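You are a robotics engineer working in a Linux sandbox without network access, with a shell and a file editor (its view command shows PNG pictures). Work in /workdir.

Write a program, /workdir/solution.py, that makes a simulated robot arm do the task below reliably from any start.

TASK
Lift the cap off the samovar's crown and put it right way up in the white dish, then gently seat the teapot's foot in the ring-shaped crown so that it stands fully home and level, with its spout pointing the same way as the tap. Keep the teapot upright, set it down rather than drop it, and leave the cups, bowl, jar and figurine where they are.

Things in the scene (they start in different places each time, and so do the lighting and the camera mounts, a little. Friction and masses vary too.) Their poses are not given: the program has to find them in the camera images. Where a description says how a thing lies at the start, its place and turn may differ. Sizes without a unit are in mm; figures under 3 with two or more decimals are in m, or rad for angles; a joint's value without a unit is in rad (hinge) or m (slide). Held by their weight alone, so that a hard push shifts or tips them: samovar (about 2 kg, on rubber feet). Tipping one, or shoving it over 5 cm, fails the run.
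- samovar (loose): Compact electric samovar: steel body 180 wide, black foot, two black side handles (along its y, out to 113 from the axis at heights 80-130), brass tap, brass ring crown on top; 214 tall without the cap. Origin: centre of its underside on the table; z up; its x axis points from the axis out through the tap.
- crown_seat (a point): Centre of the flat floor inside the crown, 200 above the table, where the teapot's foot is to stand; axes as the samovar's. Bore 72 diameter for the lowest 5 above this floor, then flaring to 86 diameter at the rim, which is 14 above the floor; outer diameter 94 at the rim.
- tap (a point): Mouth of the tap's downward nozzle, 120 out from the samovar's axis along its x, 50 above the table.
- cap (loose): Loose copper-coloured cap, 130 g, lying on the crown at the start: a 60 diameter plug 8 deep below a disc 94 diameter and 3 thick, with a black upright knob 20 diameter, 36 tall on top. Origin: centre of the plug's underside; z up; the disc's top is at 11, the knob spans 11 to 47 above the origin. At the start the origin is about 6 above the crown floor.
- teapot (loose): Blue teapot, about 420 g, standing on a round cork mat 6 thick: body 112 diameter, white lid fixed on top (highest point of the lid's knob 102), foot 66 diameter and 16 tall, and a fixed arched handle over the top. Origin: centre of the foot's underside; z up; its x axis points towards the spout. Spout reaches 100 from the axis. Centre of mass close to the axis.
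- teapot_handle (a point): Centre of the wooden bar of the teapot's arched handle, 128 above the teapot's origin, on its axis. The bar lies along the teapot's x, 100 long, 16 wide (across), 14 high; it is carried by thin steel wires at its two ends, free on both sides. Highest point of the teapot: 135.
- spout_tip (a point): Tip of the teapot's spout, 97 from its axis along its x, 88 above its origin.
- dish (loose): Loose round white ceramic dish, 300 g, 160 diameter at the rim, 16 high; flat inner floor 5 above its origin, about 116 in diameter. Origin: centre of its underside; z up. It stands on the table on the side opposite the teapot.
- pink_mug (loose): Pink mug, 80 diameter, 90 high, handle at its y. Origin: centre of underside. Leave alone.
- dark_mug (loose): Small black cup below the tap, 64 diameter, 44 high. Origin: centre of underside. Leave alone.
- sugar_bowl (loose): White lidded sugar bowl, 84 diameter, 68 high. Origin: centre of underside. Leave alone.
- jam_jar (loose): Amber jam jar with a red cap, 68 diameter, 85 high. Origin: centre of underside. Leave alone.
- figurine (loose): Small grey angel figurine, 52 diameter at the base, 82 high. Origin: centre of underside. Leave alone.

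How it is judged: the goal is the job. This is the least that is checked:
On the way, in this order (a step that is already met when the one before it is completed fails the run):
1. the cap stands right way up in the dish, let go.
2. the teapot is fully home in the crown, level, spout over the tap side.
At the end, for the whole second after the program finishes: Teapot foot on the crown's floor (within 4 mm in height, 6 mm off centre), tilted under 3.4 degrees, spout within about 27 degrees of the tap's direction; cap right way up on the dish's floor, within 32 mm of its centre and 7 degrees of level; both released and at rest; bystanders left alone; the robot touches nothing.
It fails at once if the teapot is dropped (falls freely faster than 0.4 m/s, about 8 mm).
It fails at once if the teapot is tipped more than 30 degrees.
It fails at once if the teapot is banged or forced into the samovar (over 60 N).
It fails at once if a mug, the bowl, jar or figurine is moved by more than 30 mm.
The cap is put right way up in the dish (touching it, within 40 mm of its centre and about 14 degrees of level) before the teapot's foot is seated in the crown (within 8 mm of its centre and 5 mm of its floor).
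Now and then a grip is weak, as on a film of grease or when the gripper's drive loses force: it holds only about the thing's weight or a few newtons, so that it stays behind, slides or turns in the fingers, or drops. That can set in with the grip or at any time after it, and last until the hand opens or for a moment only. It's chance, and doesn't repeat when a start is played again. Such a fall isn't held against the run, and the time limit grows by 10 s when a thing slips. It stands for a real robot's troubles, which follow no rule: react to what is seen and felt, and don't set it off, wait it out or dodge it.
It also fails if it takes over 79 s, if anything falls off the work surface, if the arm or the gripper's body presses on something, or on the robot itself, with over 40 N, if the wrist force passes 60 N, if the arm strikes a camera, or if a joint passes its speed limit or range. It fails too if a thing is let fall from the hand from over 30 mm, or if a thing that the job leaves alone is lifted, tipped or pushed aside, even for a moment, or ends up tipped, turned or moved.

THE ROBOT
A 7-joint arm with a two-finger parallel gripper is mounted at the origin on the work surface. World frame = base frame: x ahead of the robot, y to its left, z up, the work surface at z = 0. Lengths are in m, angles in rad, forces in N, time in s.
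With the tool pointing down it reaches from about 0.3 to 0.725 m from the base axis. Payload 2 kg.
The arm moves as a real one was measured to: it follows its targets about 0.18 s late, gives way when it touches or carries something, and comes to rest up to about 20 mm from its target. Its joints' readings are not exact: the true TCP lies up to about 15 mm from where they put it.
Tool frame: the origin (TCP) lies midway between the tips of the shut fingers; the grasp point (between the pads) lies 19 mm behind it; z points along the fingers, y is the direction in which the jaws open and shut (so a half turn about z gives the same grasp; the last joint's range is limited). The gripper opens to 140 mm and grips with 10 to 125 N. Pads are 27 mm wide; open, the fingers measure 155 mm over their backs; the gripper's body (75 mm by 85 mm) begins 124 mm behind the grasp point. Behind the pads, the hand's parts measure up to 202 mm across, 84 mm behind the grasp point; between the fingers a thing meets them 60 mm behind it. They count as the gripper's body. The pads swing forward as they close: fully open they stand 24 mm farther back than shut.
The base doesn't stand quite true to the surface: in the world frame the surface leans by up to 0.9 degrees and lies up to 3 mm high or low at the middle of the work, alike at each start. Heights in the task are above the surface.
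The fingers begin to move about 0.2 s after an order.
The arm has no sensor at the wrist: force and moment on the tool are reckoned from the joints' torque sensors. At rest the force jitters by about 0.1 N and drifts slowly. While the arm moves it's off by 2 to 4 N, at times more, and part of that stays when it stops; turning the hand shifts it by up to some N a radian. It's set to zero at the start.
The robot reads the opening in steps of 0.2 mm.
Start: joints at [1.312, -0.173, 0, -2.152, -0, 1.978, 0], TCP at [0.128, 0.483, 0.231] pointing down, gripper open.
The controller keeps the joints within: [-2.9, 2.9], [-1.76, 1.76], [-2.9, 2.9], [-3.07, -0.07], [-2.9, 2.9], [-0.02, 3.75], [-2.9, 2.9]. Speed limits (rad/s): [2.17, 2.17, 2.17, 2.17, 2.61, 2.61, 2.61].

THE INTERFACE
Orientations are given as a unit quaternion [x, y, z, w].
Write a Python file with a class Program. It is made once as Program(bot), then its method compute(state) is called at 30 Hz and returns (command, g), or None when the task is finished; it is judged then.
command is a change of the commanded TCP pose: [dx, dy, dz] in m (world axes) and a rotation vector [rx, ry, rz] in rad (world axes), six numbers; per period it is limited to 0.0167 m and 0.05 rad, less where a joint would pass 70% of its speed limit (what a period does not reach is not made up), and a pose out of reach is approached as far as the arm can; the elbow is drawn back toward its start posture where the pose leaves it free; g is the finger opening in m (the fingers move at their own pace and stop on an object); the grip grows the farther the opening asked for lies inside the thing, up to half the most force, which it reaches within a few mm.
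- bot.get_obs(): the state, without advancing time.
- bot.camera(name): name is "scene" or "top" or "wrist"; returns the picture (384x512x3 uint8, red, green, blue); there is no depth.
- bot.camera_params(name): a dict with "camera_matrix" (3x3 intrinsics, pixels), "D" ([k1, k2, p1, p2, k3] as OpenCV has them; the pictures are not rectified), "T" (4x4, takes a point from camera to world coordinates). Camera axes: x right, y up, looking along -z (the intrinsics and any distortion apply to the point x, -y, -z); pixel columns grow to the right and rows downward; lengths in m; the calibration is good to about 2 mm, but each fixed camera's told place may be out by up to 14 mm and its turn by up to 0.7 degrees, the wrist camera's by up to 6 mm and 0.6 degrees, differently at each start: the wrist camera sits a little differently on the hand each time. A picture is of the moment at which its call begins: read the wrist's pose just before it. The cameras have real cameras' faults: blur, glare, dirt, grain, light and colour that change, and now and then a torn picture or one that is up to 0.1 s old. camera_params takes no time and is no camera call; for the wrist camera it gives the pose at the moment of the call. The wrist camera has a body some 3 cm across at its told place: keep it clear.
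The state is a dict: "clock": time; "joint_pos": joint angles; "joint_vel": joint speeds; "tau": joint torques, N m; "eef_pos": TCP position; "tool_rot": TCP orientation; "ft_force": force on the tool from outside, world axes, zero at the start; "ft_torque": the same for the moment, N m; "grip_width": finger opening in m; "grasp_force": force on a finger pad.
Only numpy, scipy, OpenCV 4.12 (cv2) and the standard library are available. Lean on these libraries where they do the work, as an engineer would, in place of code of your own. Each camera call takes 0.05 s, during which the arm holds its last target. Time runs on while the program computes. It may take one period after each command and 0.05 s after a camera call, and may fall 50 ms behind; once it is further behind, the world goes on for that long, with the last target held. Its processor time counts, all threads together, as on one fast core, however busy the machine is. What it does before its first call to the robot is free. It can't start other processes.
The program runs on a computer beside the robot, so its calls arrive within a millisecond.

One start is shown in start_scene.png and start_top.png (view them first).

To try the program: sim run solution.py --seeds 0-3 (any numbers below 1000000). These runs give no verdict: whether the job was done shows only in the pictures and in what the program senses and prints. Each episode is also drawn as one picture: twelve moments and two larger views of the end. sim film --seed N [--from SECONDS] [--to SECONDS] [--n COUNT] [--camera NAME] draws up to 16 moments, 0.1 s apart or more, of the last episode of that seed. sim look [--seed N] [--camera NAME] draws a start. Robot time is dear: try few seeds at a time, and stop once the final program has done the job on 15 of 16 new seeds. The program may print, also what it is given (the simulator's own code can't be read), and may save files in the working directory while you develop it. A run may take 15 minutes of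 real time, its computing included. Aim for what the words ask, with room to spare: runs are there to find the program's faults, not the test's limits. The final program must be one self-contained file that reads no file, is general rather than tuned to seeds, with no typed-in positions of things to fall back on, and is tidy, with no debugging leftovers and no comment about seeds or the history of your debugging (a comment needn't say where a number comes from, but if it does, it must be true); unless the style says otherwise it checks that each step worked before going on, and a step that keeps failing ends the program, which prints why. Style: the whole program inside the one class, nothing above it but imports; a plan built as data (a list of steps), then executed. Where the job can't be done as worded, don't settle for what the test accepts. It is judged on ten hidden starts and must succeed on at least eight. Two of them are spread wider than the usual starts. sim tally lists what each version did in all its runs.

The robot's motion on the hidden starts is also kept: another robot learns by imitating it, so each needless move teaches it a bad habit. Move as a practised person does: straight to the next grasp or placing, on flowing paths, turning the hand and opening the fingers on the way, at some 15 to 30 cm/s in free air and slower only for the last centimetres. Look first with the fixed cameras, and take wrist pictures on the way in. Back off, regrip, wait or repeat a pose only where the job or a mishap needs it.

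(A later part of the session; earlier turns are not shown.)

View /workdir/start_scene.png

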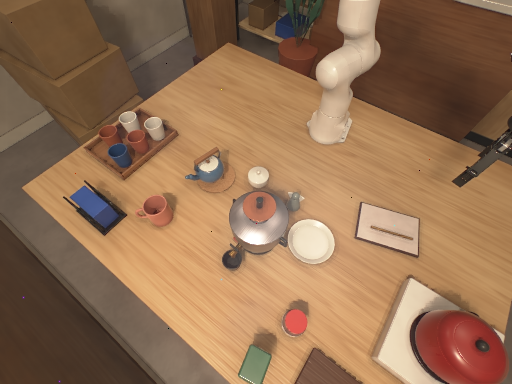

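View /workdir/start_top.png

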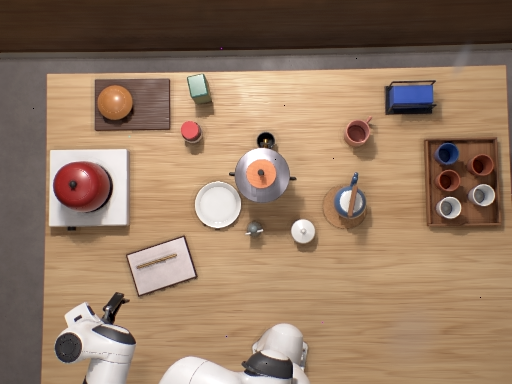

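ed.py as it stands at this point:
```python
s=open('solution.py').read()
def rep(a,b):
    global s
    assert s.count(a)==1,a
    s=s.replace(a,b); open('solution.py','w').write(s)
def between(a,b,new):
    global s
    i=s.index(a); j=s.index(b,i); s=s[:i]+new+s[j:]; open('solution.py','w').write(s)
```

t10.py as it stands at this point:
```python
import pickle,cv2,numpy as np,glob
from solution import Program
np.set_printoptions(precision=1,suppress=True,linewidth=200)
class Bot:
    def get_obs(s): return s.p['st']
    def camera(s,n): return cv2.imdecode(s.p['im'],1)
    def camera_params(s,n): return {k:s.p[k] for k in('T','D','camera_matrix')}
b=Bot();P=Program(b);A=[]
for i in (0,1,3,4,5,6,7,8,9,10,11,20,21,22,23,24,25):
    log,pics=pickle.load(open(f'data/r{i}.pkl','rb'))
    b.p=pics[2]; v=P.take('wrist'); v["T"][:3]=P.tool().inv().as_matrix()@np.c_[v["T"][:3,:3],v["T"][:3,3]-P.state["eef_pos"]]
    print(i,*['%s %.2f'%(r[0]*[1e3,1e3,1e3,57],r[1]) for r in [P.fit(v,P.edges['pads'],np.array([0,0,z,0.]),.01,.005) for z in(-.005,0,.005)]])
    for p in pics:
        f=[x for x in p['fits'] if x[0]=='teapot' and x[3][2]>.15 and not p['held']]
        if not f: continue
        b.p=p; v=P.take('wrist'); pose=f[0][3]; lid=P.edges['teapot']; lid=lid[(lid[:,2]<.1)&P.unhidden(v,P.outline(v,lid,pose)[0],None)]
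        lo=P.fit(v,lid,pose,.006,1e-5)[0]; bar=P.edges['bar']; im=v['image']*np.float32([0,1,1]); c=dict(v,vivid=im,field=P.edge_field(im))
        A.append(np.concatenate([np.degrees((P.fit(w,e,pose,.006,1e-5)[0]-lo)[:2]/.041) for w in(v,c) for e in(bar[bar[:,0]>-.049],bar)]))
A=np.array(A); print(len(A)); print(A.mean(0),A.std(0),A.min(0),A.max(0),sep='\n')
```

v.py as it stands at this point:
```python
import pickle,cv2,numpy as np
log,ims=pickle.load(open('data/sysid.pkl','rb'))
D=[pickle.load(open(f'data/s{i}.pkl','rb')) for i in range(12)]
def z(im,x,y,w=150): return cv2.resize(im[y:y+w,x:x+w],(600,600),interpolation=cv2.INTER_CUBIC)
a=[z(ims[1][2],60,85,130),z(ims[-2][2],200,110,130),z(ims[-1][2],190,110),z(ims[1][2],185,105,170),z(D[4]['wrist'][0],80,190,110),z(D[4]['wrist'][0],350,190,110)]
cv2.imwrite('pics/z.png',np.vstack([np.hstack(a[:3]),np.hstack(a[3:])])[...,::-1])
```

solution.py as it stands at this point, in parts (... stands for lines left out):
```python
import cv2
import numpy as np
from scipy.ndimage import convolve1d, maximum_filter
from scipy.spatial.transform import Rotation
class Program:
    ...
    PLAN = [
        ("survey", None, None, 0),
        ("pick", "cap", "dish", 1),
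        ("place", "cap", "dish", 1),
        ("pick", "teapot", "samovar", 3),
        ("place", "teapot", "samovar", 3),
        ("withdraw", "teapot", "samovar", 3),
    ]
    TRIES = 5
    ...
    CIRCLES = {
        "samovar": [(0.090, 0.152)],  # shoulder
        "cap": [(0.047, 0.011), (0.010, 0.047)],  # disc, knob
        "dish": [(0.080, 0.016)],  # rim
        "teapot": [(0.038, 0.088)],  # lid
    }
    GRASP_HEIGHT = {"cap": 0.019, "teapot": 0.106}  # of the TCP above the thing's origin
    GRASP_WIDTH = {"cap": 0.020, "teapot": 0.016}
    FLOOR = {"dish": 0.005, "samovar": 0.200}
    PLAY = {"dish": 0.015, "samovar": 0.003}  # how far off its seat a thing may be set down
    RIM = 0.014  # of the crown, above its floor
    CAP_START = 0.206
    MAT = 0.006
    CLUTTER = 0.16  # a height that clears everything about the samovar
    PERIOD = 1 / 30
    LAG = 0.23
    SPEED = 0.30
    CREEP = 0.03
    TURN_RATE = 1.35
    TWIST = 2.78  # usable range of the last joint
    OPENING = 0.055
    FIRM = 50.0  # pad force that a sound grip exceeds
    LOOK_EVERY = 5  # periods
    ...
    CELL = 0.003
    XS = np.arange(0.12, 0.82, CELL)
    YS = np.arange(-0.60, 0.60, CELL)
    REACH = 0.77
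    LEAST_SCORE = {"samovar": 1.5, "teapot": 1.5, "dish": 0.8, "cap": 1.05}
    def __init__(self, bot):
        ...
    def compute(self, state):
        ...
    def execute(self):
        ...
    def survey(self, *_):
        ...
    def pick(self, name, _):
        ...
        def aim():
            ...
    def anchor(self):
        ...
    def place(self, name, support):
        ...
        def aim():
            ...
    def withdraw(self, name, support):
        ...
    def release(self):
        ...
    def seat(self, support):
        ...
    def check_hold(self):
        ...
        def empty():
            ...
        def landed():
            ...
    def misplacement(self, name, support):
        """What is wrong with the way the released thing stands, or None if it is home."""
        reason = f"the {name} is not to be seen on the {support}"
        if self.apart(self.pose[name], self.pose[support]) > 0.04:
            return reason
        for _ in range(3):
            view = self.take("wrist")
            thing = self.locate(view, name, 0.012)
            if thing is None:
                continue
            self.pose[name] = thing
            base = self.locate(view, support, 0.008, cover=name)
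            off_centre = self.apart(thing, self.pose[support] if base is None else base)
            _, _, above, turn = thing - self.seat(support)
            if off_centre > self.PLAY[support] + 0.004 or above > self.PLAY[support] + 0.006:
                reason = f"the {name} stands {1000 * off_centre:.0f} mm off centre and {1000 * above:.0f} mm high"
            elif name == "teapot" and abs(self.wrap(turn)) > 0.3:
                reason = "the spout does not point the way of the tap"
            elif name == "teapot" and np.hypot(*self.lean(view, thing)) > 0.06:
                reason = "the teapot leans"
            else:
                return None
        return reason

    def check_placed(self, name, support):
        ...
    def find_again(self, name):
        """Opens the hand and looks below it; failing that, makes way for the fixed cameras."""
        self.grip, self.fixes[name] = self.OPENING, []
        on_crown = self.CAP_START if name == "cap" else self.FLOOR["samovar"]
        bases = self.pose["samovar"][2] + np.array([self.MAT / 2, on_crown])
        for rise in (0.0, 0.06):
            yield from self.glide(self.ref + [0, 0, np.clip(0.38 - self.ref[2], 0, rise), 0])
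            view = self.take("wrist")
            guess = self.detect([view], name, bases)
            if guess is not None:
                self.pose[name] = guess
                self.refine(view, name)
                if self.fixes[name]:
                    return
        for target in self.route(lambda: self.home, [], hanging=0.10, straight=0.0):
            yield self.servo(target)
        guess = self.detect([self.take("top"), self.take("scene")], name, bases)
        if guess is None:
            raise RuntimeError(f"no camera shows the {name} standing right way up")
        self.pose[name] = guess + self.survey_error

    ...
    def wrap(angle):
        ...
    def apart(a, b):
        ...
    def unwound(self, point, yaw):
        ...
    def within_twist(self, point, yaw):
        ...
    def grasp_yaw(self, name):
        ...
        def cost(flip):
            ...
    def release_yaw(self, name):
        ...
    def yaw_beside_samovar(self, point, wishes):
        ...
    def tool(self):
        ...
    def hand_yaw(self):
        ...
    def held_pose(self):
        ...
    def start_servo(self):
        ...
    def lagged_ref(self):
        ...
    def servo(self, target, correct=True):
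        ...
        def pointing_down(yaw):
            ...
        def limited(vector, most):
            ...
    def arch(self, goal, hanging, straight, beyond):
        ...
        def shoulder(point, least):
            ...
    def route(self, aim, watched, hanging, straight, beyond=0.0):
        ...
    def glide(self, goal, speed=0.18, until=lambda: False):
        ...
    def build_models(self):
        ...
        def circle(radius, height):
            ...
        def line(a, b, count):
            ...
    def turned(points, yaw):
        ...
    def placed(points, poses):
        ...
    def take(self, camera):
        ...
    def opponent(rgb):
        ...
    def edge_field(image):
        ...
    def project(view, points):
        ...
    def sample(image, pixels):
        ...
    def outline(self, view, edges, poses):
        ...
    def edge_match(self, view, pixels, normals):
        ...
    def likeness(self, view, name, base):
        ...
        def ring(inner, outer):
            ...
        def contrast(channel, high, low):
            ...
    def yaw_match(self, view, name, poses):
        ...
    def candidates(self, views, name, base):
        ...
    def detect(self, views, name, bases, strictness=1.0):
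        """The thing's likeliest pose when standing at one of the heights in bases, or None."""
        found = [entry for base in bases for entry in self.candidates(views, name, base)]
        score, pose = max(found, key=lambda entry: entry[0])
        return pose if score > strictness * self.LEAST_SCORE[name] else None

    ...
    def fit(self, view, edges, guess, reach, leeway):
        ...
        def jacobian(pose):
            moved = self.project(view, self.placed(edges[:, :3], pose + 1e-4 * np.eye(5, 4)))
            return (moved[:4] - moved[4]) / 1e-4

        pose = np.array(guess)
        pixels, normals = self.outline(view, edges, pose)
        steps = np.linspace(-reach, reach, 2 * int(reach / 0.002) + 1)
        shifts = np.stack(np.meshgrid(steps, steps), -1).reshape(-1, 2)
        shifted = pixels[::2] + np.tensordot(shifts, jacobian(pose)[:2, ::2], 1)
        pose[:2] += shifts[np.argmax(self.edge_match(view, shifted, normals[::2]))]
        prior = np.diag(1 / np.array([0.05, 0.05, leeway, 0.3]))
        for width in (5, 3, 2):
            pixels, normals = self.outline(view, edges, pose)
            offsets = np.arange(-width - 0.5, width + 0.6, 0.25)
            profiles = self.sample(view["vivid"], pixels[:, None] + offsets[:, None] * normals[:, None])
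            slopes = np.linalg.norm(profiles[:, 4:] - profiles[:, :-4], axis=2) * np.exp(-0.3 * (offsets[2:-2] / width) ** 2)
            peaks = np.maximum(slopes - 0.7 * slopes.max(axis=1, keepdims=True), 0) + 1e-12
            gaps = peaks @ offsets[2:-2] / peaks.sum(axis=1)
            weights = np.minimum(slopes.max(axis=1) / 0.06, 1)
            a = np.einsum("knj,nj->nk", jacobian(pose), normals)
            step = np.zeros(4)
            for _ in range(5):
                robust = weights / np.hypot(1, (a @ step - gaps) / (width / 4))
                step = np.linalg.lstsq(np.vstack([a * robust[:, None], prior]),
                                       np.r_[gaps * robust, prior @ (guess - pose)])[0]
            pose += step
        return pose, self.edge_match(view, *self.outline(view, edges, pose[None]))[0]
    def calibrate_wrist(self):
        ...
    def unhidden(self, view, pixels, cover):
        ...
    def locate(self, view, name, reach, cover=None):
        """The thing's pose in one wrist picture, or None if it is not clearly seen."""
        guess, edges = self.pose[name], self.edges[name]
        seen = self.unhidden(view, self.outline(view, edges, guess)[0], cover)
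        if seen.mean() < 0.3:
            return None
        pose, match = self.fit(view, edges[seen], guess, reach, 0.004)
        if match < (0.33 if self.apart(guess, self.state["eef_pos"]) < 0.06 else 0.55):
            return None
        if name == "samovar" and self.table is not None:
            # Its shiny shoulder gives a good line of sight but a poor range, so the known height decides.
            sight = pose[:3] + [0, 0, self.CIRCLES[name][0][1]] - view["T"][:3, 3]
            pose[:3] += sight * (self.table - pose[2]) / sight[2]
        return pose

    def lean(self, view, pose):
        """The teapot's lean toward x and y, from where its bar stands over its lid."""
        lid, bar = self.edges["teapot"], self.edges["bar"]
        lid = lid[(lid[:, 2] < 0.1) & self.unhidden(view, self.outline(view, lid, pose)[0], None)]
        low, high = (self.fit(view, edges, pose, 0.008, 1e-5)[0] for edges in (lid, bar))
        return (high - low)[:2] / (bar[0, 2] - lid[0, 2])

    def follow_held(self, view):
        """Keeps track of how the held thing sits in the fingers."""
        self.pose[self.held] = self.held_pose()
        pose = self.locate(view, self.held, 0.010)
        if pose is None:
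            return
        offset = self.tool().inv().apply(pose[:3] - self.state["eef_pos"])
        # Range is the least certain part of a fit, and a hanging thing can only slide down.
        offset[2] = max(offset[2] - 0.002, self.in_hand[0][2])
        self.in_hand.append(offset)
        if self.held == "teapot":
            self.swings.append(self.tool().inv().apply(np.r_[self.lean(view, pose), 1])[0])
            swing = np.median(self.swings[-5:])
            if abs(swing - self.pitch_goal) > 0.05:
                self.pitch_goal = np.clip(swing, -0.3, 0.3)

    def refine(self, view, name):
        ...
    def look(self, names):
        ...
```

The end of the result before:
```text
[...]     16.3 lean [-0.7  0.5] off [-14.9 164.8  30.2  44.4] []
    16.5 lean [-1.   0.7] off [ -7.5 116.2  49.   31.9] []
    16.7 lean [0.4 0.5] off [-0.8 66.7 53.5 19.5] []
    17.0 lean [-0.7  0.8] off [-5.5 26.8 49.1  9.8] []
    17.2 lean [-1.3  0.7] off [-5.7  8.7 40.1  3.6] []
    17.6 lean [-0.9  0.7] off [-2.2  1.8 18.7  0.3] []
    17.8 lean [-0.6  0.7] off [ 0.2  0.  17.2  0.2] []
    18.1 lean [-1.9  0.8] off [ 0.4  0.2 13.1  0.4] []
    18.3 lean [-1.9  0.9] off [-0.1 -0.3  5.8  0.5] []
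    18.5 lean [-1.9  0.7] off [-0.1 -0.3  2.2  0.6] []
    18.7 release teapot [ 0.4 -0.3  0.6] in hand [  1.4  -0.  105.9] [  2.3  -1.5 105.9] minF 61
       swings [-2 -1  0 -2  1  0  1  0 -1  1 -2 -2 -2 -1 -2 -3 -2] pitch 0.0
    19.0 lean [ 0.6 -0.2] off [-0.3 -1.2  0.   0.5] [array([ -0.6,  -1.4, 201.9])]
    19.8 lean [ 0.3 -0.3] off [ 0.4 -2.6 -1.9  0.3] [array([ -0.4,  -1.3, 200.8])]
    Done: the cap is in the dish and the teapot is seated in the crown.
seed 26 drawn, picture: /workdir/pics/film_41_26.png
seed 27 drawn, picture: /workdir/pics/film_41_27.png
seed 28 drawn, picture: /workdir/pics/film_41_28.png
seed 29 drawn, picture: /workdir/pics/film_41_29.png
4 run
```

```bash
cd /workdir; python3 - <<'E'
from ed import *
between('    def lean(','    def follow_held(','''    def at_height(self, view, name, pose, height):
        """The pose moved along the line of sight to its main circle until its origin is at this height."""
        sight = pose[:3] + [0, 0, self.CIRCLES[name][0][1]] - view["T"][:3, 3]
        return pose + np.r_[sight * (height - pose[2]) / sight[2], 0]

    def lean(self, view, pose):
        """The teapot's lean toward x and y, from where its bar stands over its lid."""
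        lid, bar = self.edges["teapot"], self.edges["bar"]
        lid = lid[(lid[:, 2] < 0.1) & self.unhidden(view, self.outline(view, lid, pose)[0], None)]
        low, high = (self.fit(view, edges, pose, 0.008, 0.01)[0] for edges in (lid, bar))
        return (high - self.at_height(view, "teapot", low, high[2]))[:2] / (bar[0, 2] - lid[0, 2])

''')
between('''            sight = pose[:3] + [0, 0, self.CIRCLES[name][0][1]] - view["T"][:3, 3]
            pose[:3] +=''','        return pose\n','''            return self.at_height(view, name, pose, self.table)
''')
rep('abs(swing - self.pitch_goal) > 0.05','abs(swing - self.pitch_goal) > (0.025 if self.pitch_goal else 0.06)')
E
cat > t11.py <<'E'
exec(open('t10.py').read().split('for i in')[0])
for i in (0,3,4,5,6,7,11,20,21,22,23,24,25,26,27,28,29,8,9):
    log,pics=pickle.load(open(f'data/r{i}.pkl','rb')); H=[];S=[]
    for p in pics:
        f=[x for x in p['fits'] if x[0]=='teapot']
        if not f: continue
        b.p=p; v=P.take('wrist'); l=P.lean(v,f[0][3])
        if p['held']: H.append(P.tool().inv().apply(np.r_[l,1])[0])
        elif f[0][3][2]>.15: S+=list(l)
    print(i,np.degrees(H).round().astype(int),np.degrees(S))
E
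OMP_NUM_THREADS=1 python3 t11.py
```

```text
0 [ 0  0  0  0  0 -1 -1  1  0  1  0  0  1  1  1  1  1  1  1  0  0  0  0] [-0.4  0.3 -0.7  0.3]
3 [ 1  1  1  1  0  0  1  1  1  0  0  1  1  0  0  1  0 -1  0  1  1  1  1  1] [-0.2  0.7 -0.1  0.5]
4 [0 0 0 0 0 0 0 0 0 0 0 0 0 0 0 0 0 0 0] [-0.2  0.6 -0.3  0.7]
5 [ 1  1  1  1  1  1  3  2  1  1  1  0 -1 -2 -1  0  0  0  0  0  1  1] [-0.1  0.5 -0.6  0.4]
6 [ 0  0 -1  0  0  0 -1 -1  0 -1 -1  0  0  0  0  0  0  0  0  0  0] [-0.5  0.8 -0.5  0.9]
7 [ 1  1  1  0  0  0  0  0 -1  0  0  1  1  1  2  1  1  1  1  1  1  1  1] [ 0.2  0.2 -0.4  0.2 -1.   0.1]
11 [-1 -1 -1 -1 -1 -1 -1 -1 -1 -1 -1 -1 -1 -2 -2 -1 -1 -1 -1 -1 -1 -1 -1 -1 -1] [-0.6  0.2 -0.6  0.2]
20 [-1 -1  0  0  0  0 -1 -1  0  0  0  0  0  0  0  0  0  0] [-0.7  0.6  0.5  0.6 -0.7  0.8]
21 [1 1 0 1 1 1 1 1 2 3 4 3 2 1 2 1 1 1 1 1 1 1 1] [-0.1 -0.2 -0.9 -0.3]
22 [-1  0  0  0  0  0  0  0 -1  0 -1 -1 -1 -1 -1 -1] [-0.   0.3  0.2  0. ]
23 [ 0  0  0  0 -1  0  0  0  1  1  0  0  0  0  0  0  0  0  0  0  0  0  0  0  0] [-1.   0.3  0.4 -0. ]
24 [-1 -1 -1 -1 -1 -1 -1  0 -1  0  1  0  0  0  0 -1 -1 -1 -1 -1 -2] [-0.4 -0.4  0.6 -0.6]
25 [ 1  1  1  1  2  1  1  1  0  0 -2  0  1  0  1  1  1  1  1  1] [0.2 1.1 0.1 1.4]
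26 [ 0  0  0  0  0  0  0  0  0 -1 -1  0 -1 -1  0  0  0  0  0  0  0  0  0  0] [0.2 0.5 0.1 0.3]
27 [ 1  0  0  0  1  1  0  0  0 -1 -1  0  0  0  0  0  1] [ 1.5 -0.2  0.8 -0. ]
28 [ 0  0  0  0  0  0  0  1  2  2  2  3  1  0 -1  0 -1  0 -1  0] [-0.4 -0.5  0.7 -0.8]
29 [-1 -1 -1 -1 -1 -1 -1 -1 -1 -1 -2 -2 -1 -2 -3 -2 -3] [-1.1  0.1 -1.2 -0.1]
8 [ 7  7  6  5  6  5 14 14  5  5  6  6  6  6  6  6  6] [-0.7  0.1 -0.8  0. ]
9 [-8 -8 -7 -6 -5 -5 -6 -5 -5 -6 -7 -7 -9 -9 -9 -9 -8 -8] [-0.2  0.6 -0.   0.6]
```

```bash
cd /workdir; md5sum solution.py; sim run solution.py --seeds 100-107 | sed 's/(forces smoothed.*limit)//' | grep -v -e printed: -e drawn
cat > ends.py <<'E'
import sys,glob,cv2,numpy as np,os
out=[]
for s in range(int(sys.argv[1]),int(sys.argv[2])+1):
    im=cv2.imread(max(glob.glob(f'pics/film_*_{s}.png'),key=os.path.getmtime))[675:]
    im=np.hstack([cv2.resize(im[90:390,160:450],(435,450),interpolation=cv2.INTER_CUBIC),cv2.resize(im[60:360,720:1110],(585,450),interpolation=cv2.INTER_CUBIC)]); cv2.putText(im,str(s),(5,25),0,.8,(0,0,255),2); out.append(im)
cv2.imwrite('pics/z.png',np.vstack([np.hstack(out[i:i+2]) for i in range(0,len(out),2)]))
E
python3 ends.py 100 107
```

View /workdir/pics/z.png

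```text
783b418e0ba5b73e7d868e8035946795  solution.py
seed 100: ran (21.18 s, 0.2 s of it while the program computed)
  peaks : {'wrist_N': 5.35, 'joint_speed': 0.34}
    Done: the cap is in the dish and the teapot is seated in the crown.
seed 101: ran (20.2 s, 0.18 s of it while the program computed)
  peaks : {'wrist_N': 6.41, 'joint_speed': 0.35}
    Done: the cap is in the dish and the teapot is seated in the crown.
seed 102: ran (21.02 s, 0.21 s of it while the program computed)
  peaks : {'wrist_N': 6.94, 'joint_speed': 0.31}
    Done: the cap is in the dish and the teapot is seated in the crown.
seed 103: ran (20.53 s, 0.18 s of it while the program computed)
  peaks : {'wrist_N': 5.44, 'joint_speed': 0.47}
    Done: the cap is in the dish and the teapot is seated in the crown.
seed 104: ran (20.98 s, 0.2 s of it while the program computed)
  peaks : {'wrist_N': 6.37, 'joint_speed': 0.28}
    Done: the cap is in the dish and the teapot is seated in the crown.
seed 105: ran (21.36 s, 0.19 s of it while the program computed)
  peaks : {'wrist_N': 5.8, 'joint_speed': 0.47}
    Done: the cap is in the dish and the teapot is seated in the crown.
seed 106: ran (28.14 s, 0.31 s of it while the program computed)
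  peaks : {'wrist_N': 5.77, 'joint_speed': 0.47}
    16.4 s, place: the grip on the teapot was weak, so it was set back
    Done: the cap is in the dish and the teapot is seated in the crown.
seed 107: ran (20.03 s, 0.17 s of it while the program computed)
  peaks : {'wrist_N': 7.42, 'joint_speed': 0.31}
    Done: the cap is in the dish and the teapot is seated in the crown.
8 run
```

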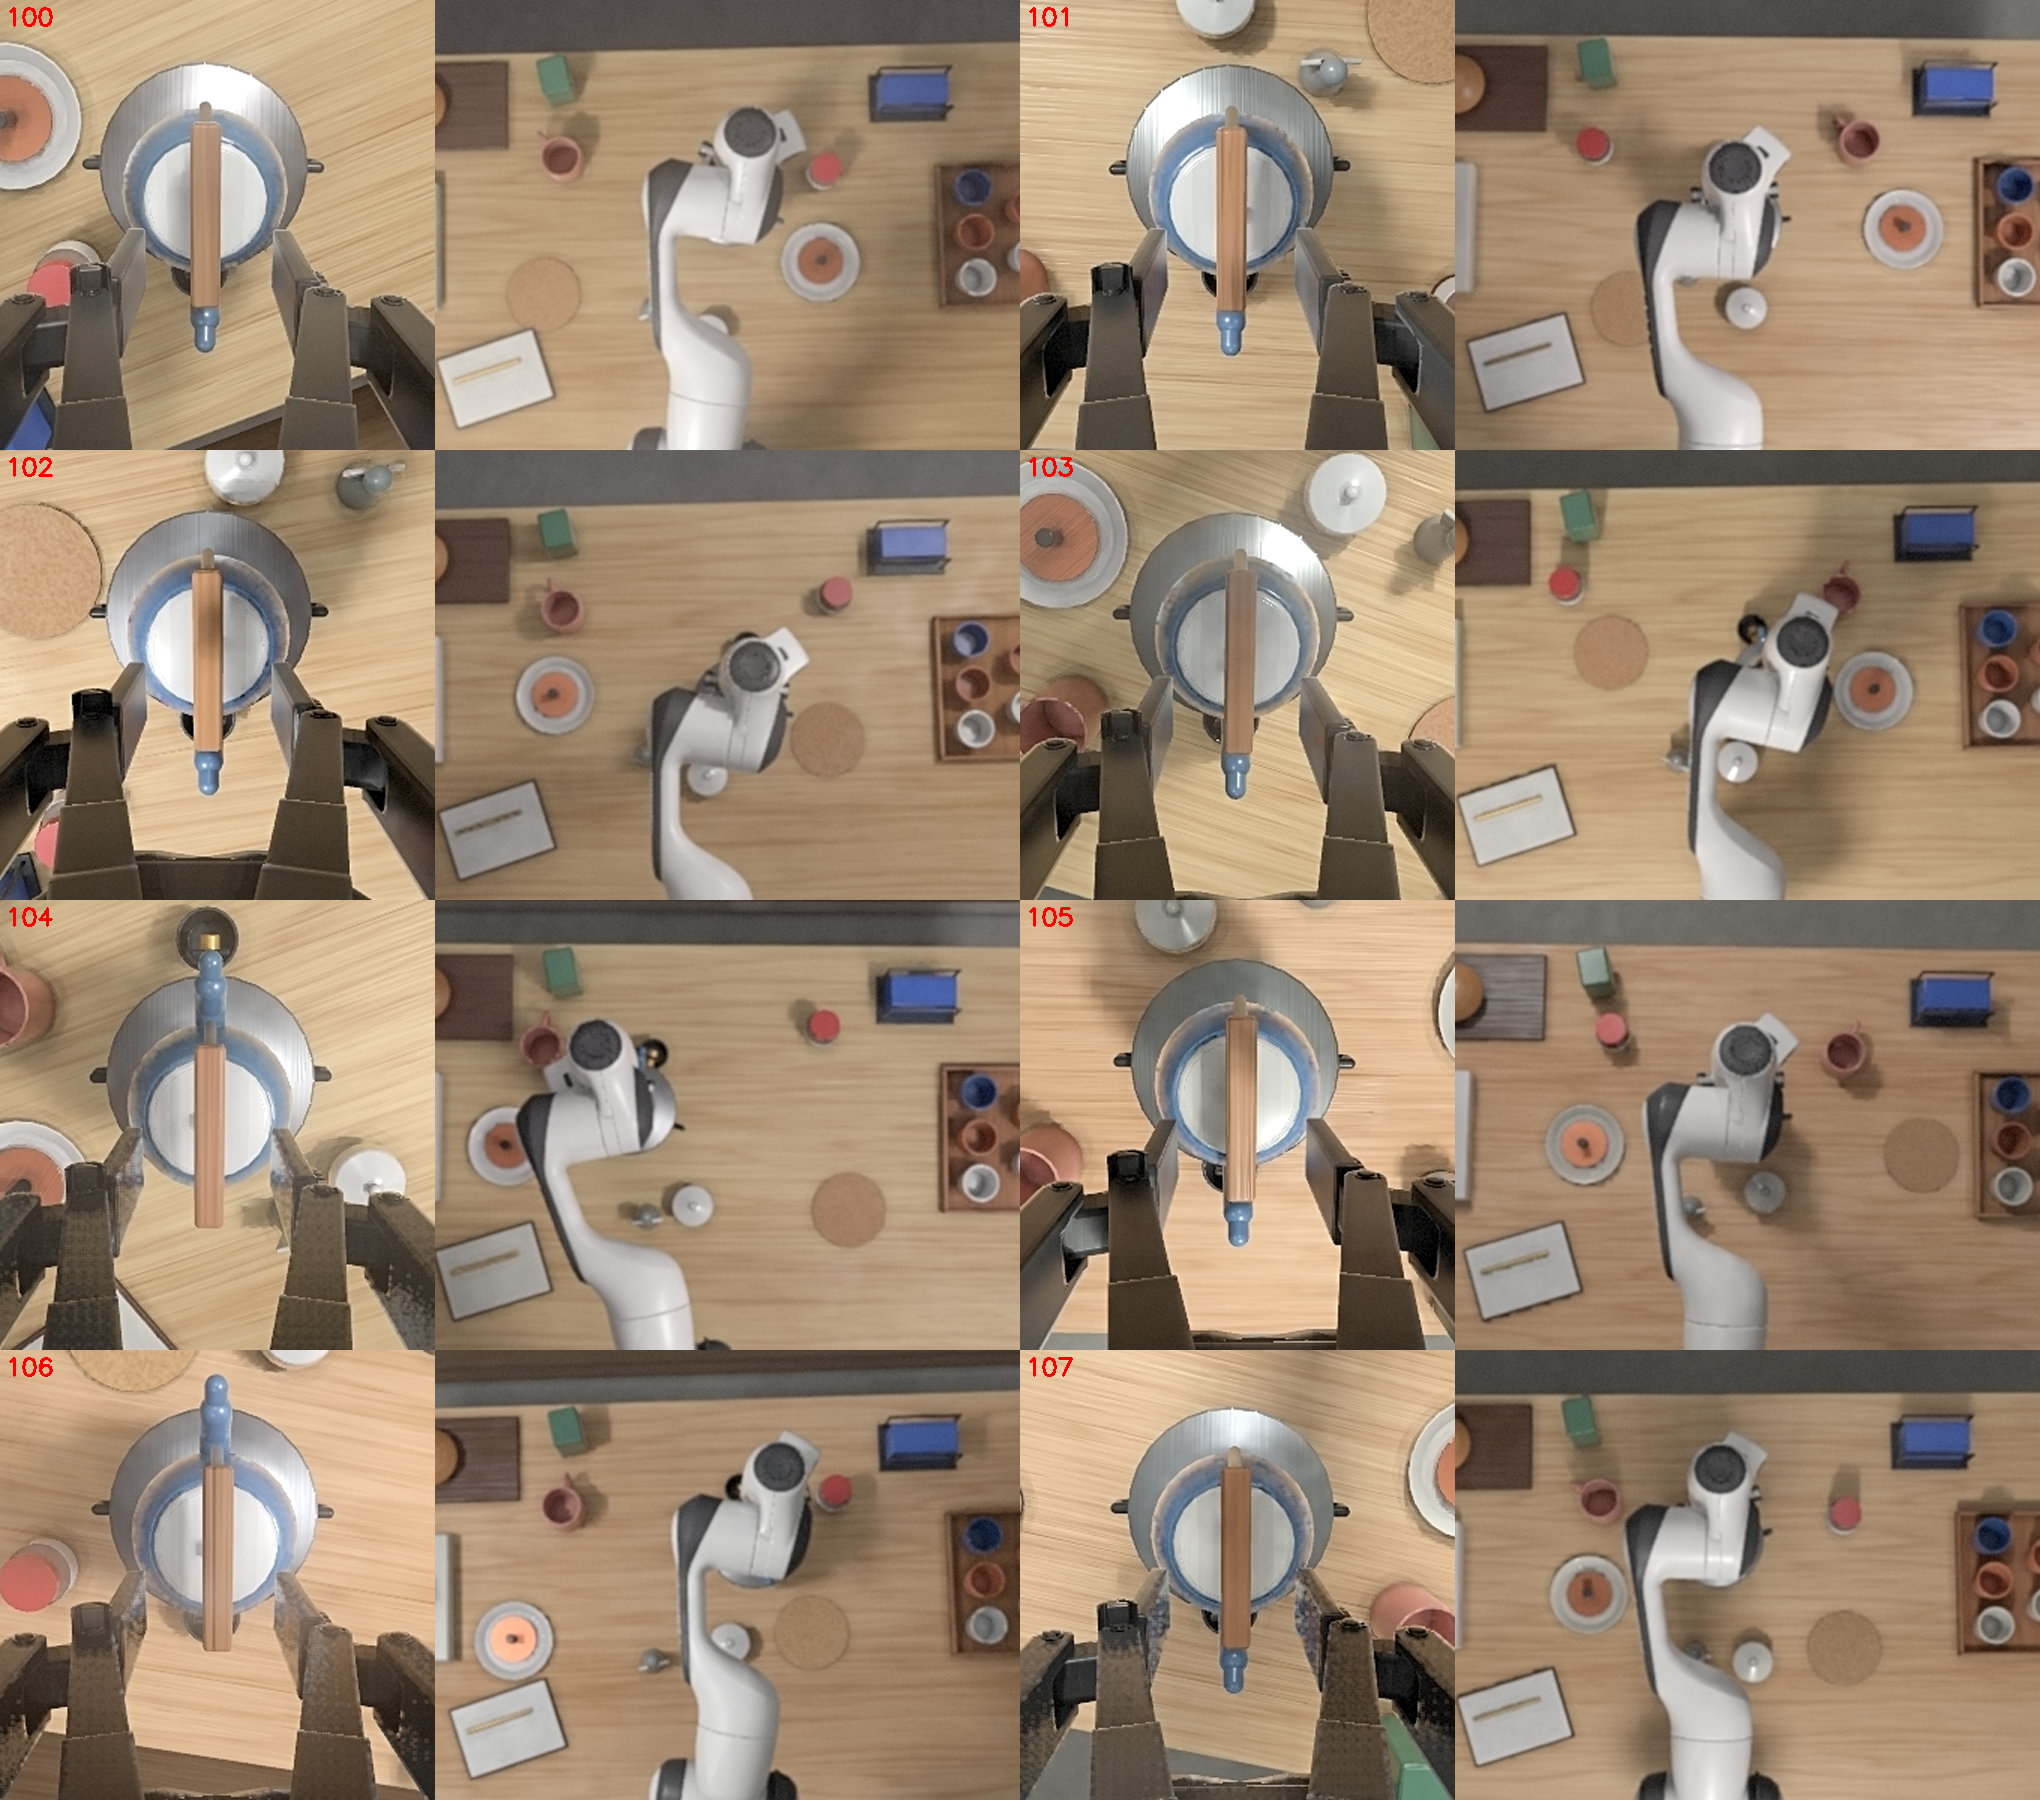

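```bash
cd /workdir; cat > t12.py <<'E'
exec(open('t10.py').read().split('for i in')[0])
np.set_printoptions(precision=2)
D=[];W=[]
for i in (0,3,4,5,6,7,11,20,21,22,23,24,25,26,27,28,29,8,9):
    log,pics=pickle.load(open(f'data/r{i}.pkl','rb'))
    for p in pics:
        f=[x for x in p['fits'] if x[0]=='teapot' and x[4]>.55]
        if not f or p['held']: continue
        b.p=p; v=P.take('wrist'); pose=f[0][3]; both=pose+np.array([[0,0,0,0],[0,0,0,np.pi]])
        px=P.project(v,P.placed(np.linspace((.088,0,.078),(.097,0,.088),5),both))
        bl=P.sample(v['image'],px)[...,2].mean(1); y=P.yaw_match(v,'teapot',both)
        D.append((bl[0]-bl[1],bl[0],bl[1],y[0]-y[1],P.apart(pose,p['st']['eef_pos']),P.unhidden(v,px[0],None).all(),P.unhidden(v,px[1],None).all()))
D=np.array(D); n=D[:,4]<.015
print(n.sum(),'near: tip diff',np.percentile(D[n,0],[0,1,5,50]),'true',np.percentile(D[n,1],[0,5,50]),'mirror',np.percentile(D[n,2],[50,95,100]),'old cue',np.percentile(D[n,3],[0,5,50]),(D[n,3]<0).mean())
print((~n).sum(),'far: tip diff',np.percentile(D[~n,0],[0,1,5,50]),'old',np.percentile(D[~n,3],[0,5,50]))
print(D[D[:,0]<.25])
E
OMP_NUM_THREADS=1 python3 t12.py
```

```text
168 near: tip diff [0.22 0.31 0.37 0.76] true [-0.08  0.15  0.35] mirror [-0.4  -0.1  -0.06] old cue [-0.06 -0.01  0.14] 0.07738095238095238
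61 far: tip diff [-0.02  0.07  0.13  0.67] old [-0.22 -0.03  0.39]
[[ 0.12 -0.35 -0.48 -0.03  0.14  0.    1.  ]
 [-0.02 -0.21 -0.19 -0.03  0.09  0.    1.  ]
 [ 0.16 -0.23 -0.39  0.31  0.14  0.    1.  ]
 [ 0.13 -0.24 -0.37 -0.17  0.1   0.    1.  ]
 [ 0.13 -0.22 -0.35 -0.22  0.06  0.    1.  ]
 [ 0.22  0.15 -0.06 -0.05  0.    0.    1.  ]
 [ 0.22  0.22  0.    0.55  0.22  1.    0.  ]
 [ 0.21  0.21  0.    0.48  0.17  1.    0.  ]
 [ 0.13 -0.09 -0.22  0.14  0.17  0.    1.  ]
 [ 0.15 -0.03 -0.18  0.07  0.07  0.    1.  ]
 [ 0.19  0.19  0.    0.52  0.25  1.    0.  ]]
```

```bash
cd /workdir; python3 - <<'E'
from ed import *
rep('''    def follow_held(''','''    def spout_end(self, view, pose):
        """The teapot's pose, turned to the end of the bar beyond which the blue tip shows; None if unclear."""
        both = pose + np.array([[0, 0, 0, 0], [0, 0, 0, np.pi]])
        tips = self.project(view, self.placed(np.linspace((0.088, 0, 0.078), (0.097, 0, 0.088), 5), both))
        blueness = self.sample(view["image"], tips)[..., 2].mean(axis=1)
        in_picture = np.all((tips > 0) & (tips < view["image"].shape[1::-1]))
        return both[blueness.argmax()] if in_picture and np.ptp(blueness) > 0.1 else None

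    def follow_held(''')
rep('''            thing = self.locate(view, name, 0.012)
''','''            thing = self.locate(view, name, 0.012)
            if name == "teapot" and thing is not None:
                seen = self.spout_end(view, thing)
                thing = thing if seen is None else seen
''')
rep('''            guess = self.detect([view], name, bases)
''','''            guess = self.detect([view], name, bases)
            if name == "teapot" and guess is not None:
                guess = self.spout_end(view, guess)
''')
E
cat > t13.py <<'E'
exec(open('t10.py').read().split('for i in')[0])
np.set_printoptions(precision=2); R={}
for i in (0,1,2,3,4,5,6,7,8,9,10,11,20,21,22,23,24,25,26,27,28,29):
    log,pics=pickle.load(open(f'data/r{i}.pkl','rb')); V=[]
    for p in pics[:2]: b.p=p; V.append(P.take('top'))
    for n,z in (('samovar',0),('teapot',.006)):
        yaw=P.detect(V,n,[z])[3]; m=[]
        for v in V:
            q=P.detect([v],n,[z],.5); y=P.yaw_match(v,n,np.array([[*q[:3],yaw],[*q[:3],yaw+np.pi]])); m.append(y[0]-y[1])
        R.setdefault(n,[]).append(m)
for n,m in R.items(): print(n,'half-turn margin top/scene\n',np.array(m).T)
E
OMP_NUM_THREADS=1 python3 t13.py
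```

```text
samovar half-turn margin top/scene
 [[0.2  0.2  0.26 0.24 0.25 0.2  0.17 0.18 0.36 0.31 0.24 0.16 0.27 0.26 0.33 0.23 0.02 0.16 0.26 0.21 0.2  0.25]
 [0.22 0.22 0.23 0.17 0.22 0.16 0.22 0.19 0.22 0.17 0.17 0.24 0.28 0.2  0.25 0.23 0.22 0.22 0.35 0.13 0.23 0.13]]
teapot half-turn margin top/scene
 [[0.55 0.53 0.56 0.55 0.55 0.52 0.56 0.57 0.54 0.51 0.56 0.35 0.55 0.55 0.56 0.57 0.51 0.46 0.5  0.57 0.53 0.48]
 [0.52 0.54 0.5  0.52 0.48 0.55 0.52 0.51 0.55 0.47 0.39 0.5  0.6  0.54 0.57 0.48 0.54 0.16 0.48 0.51 0.45 0.39]]
```

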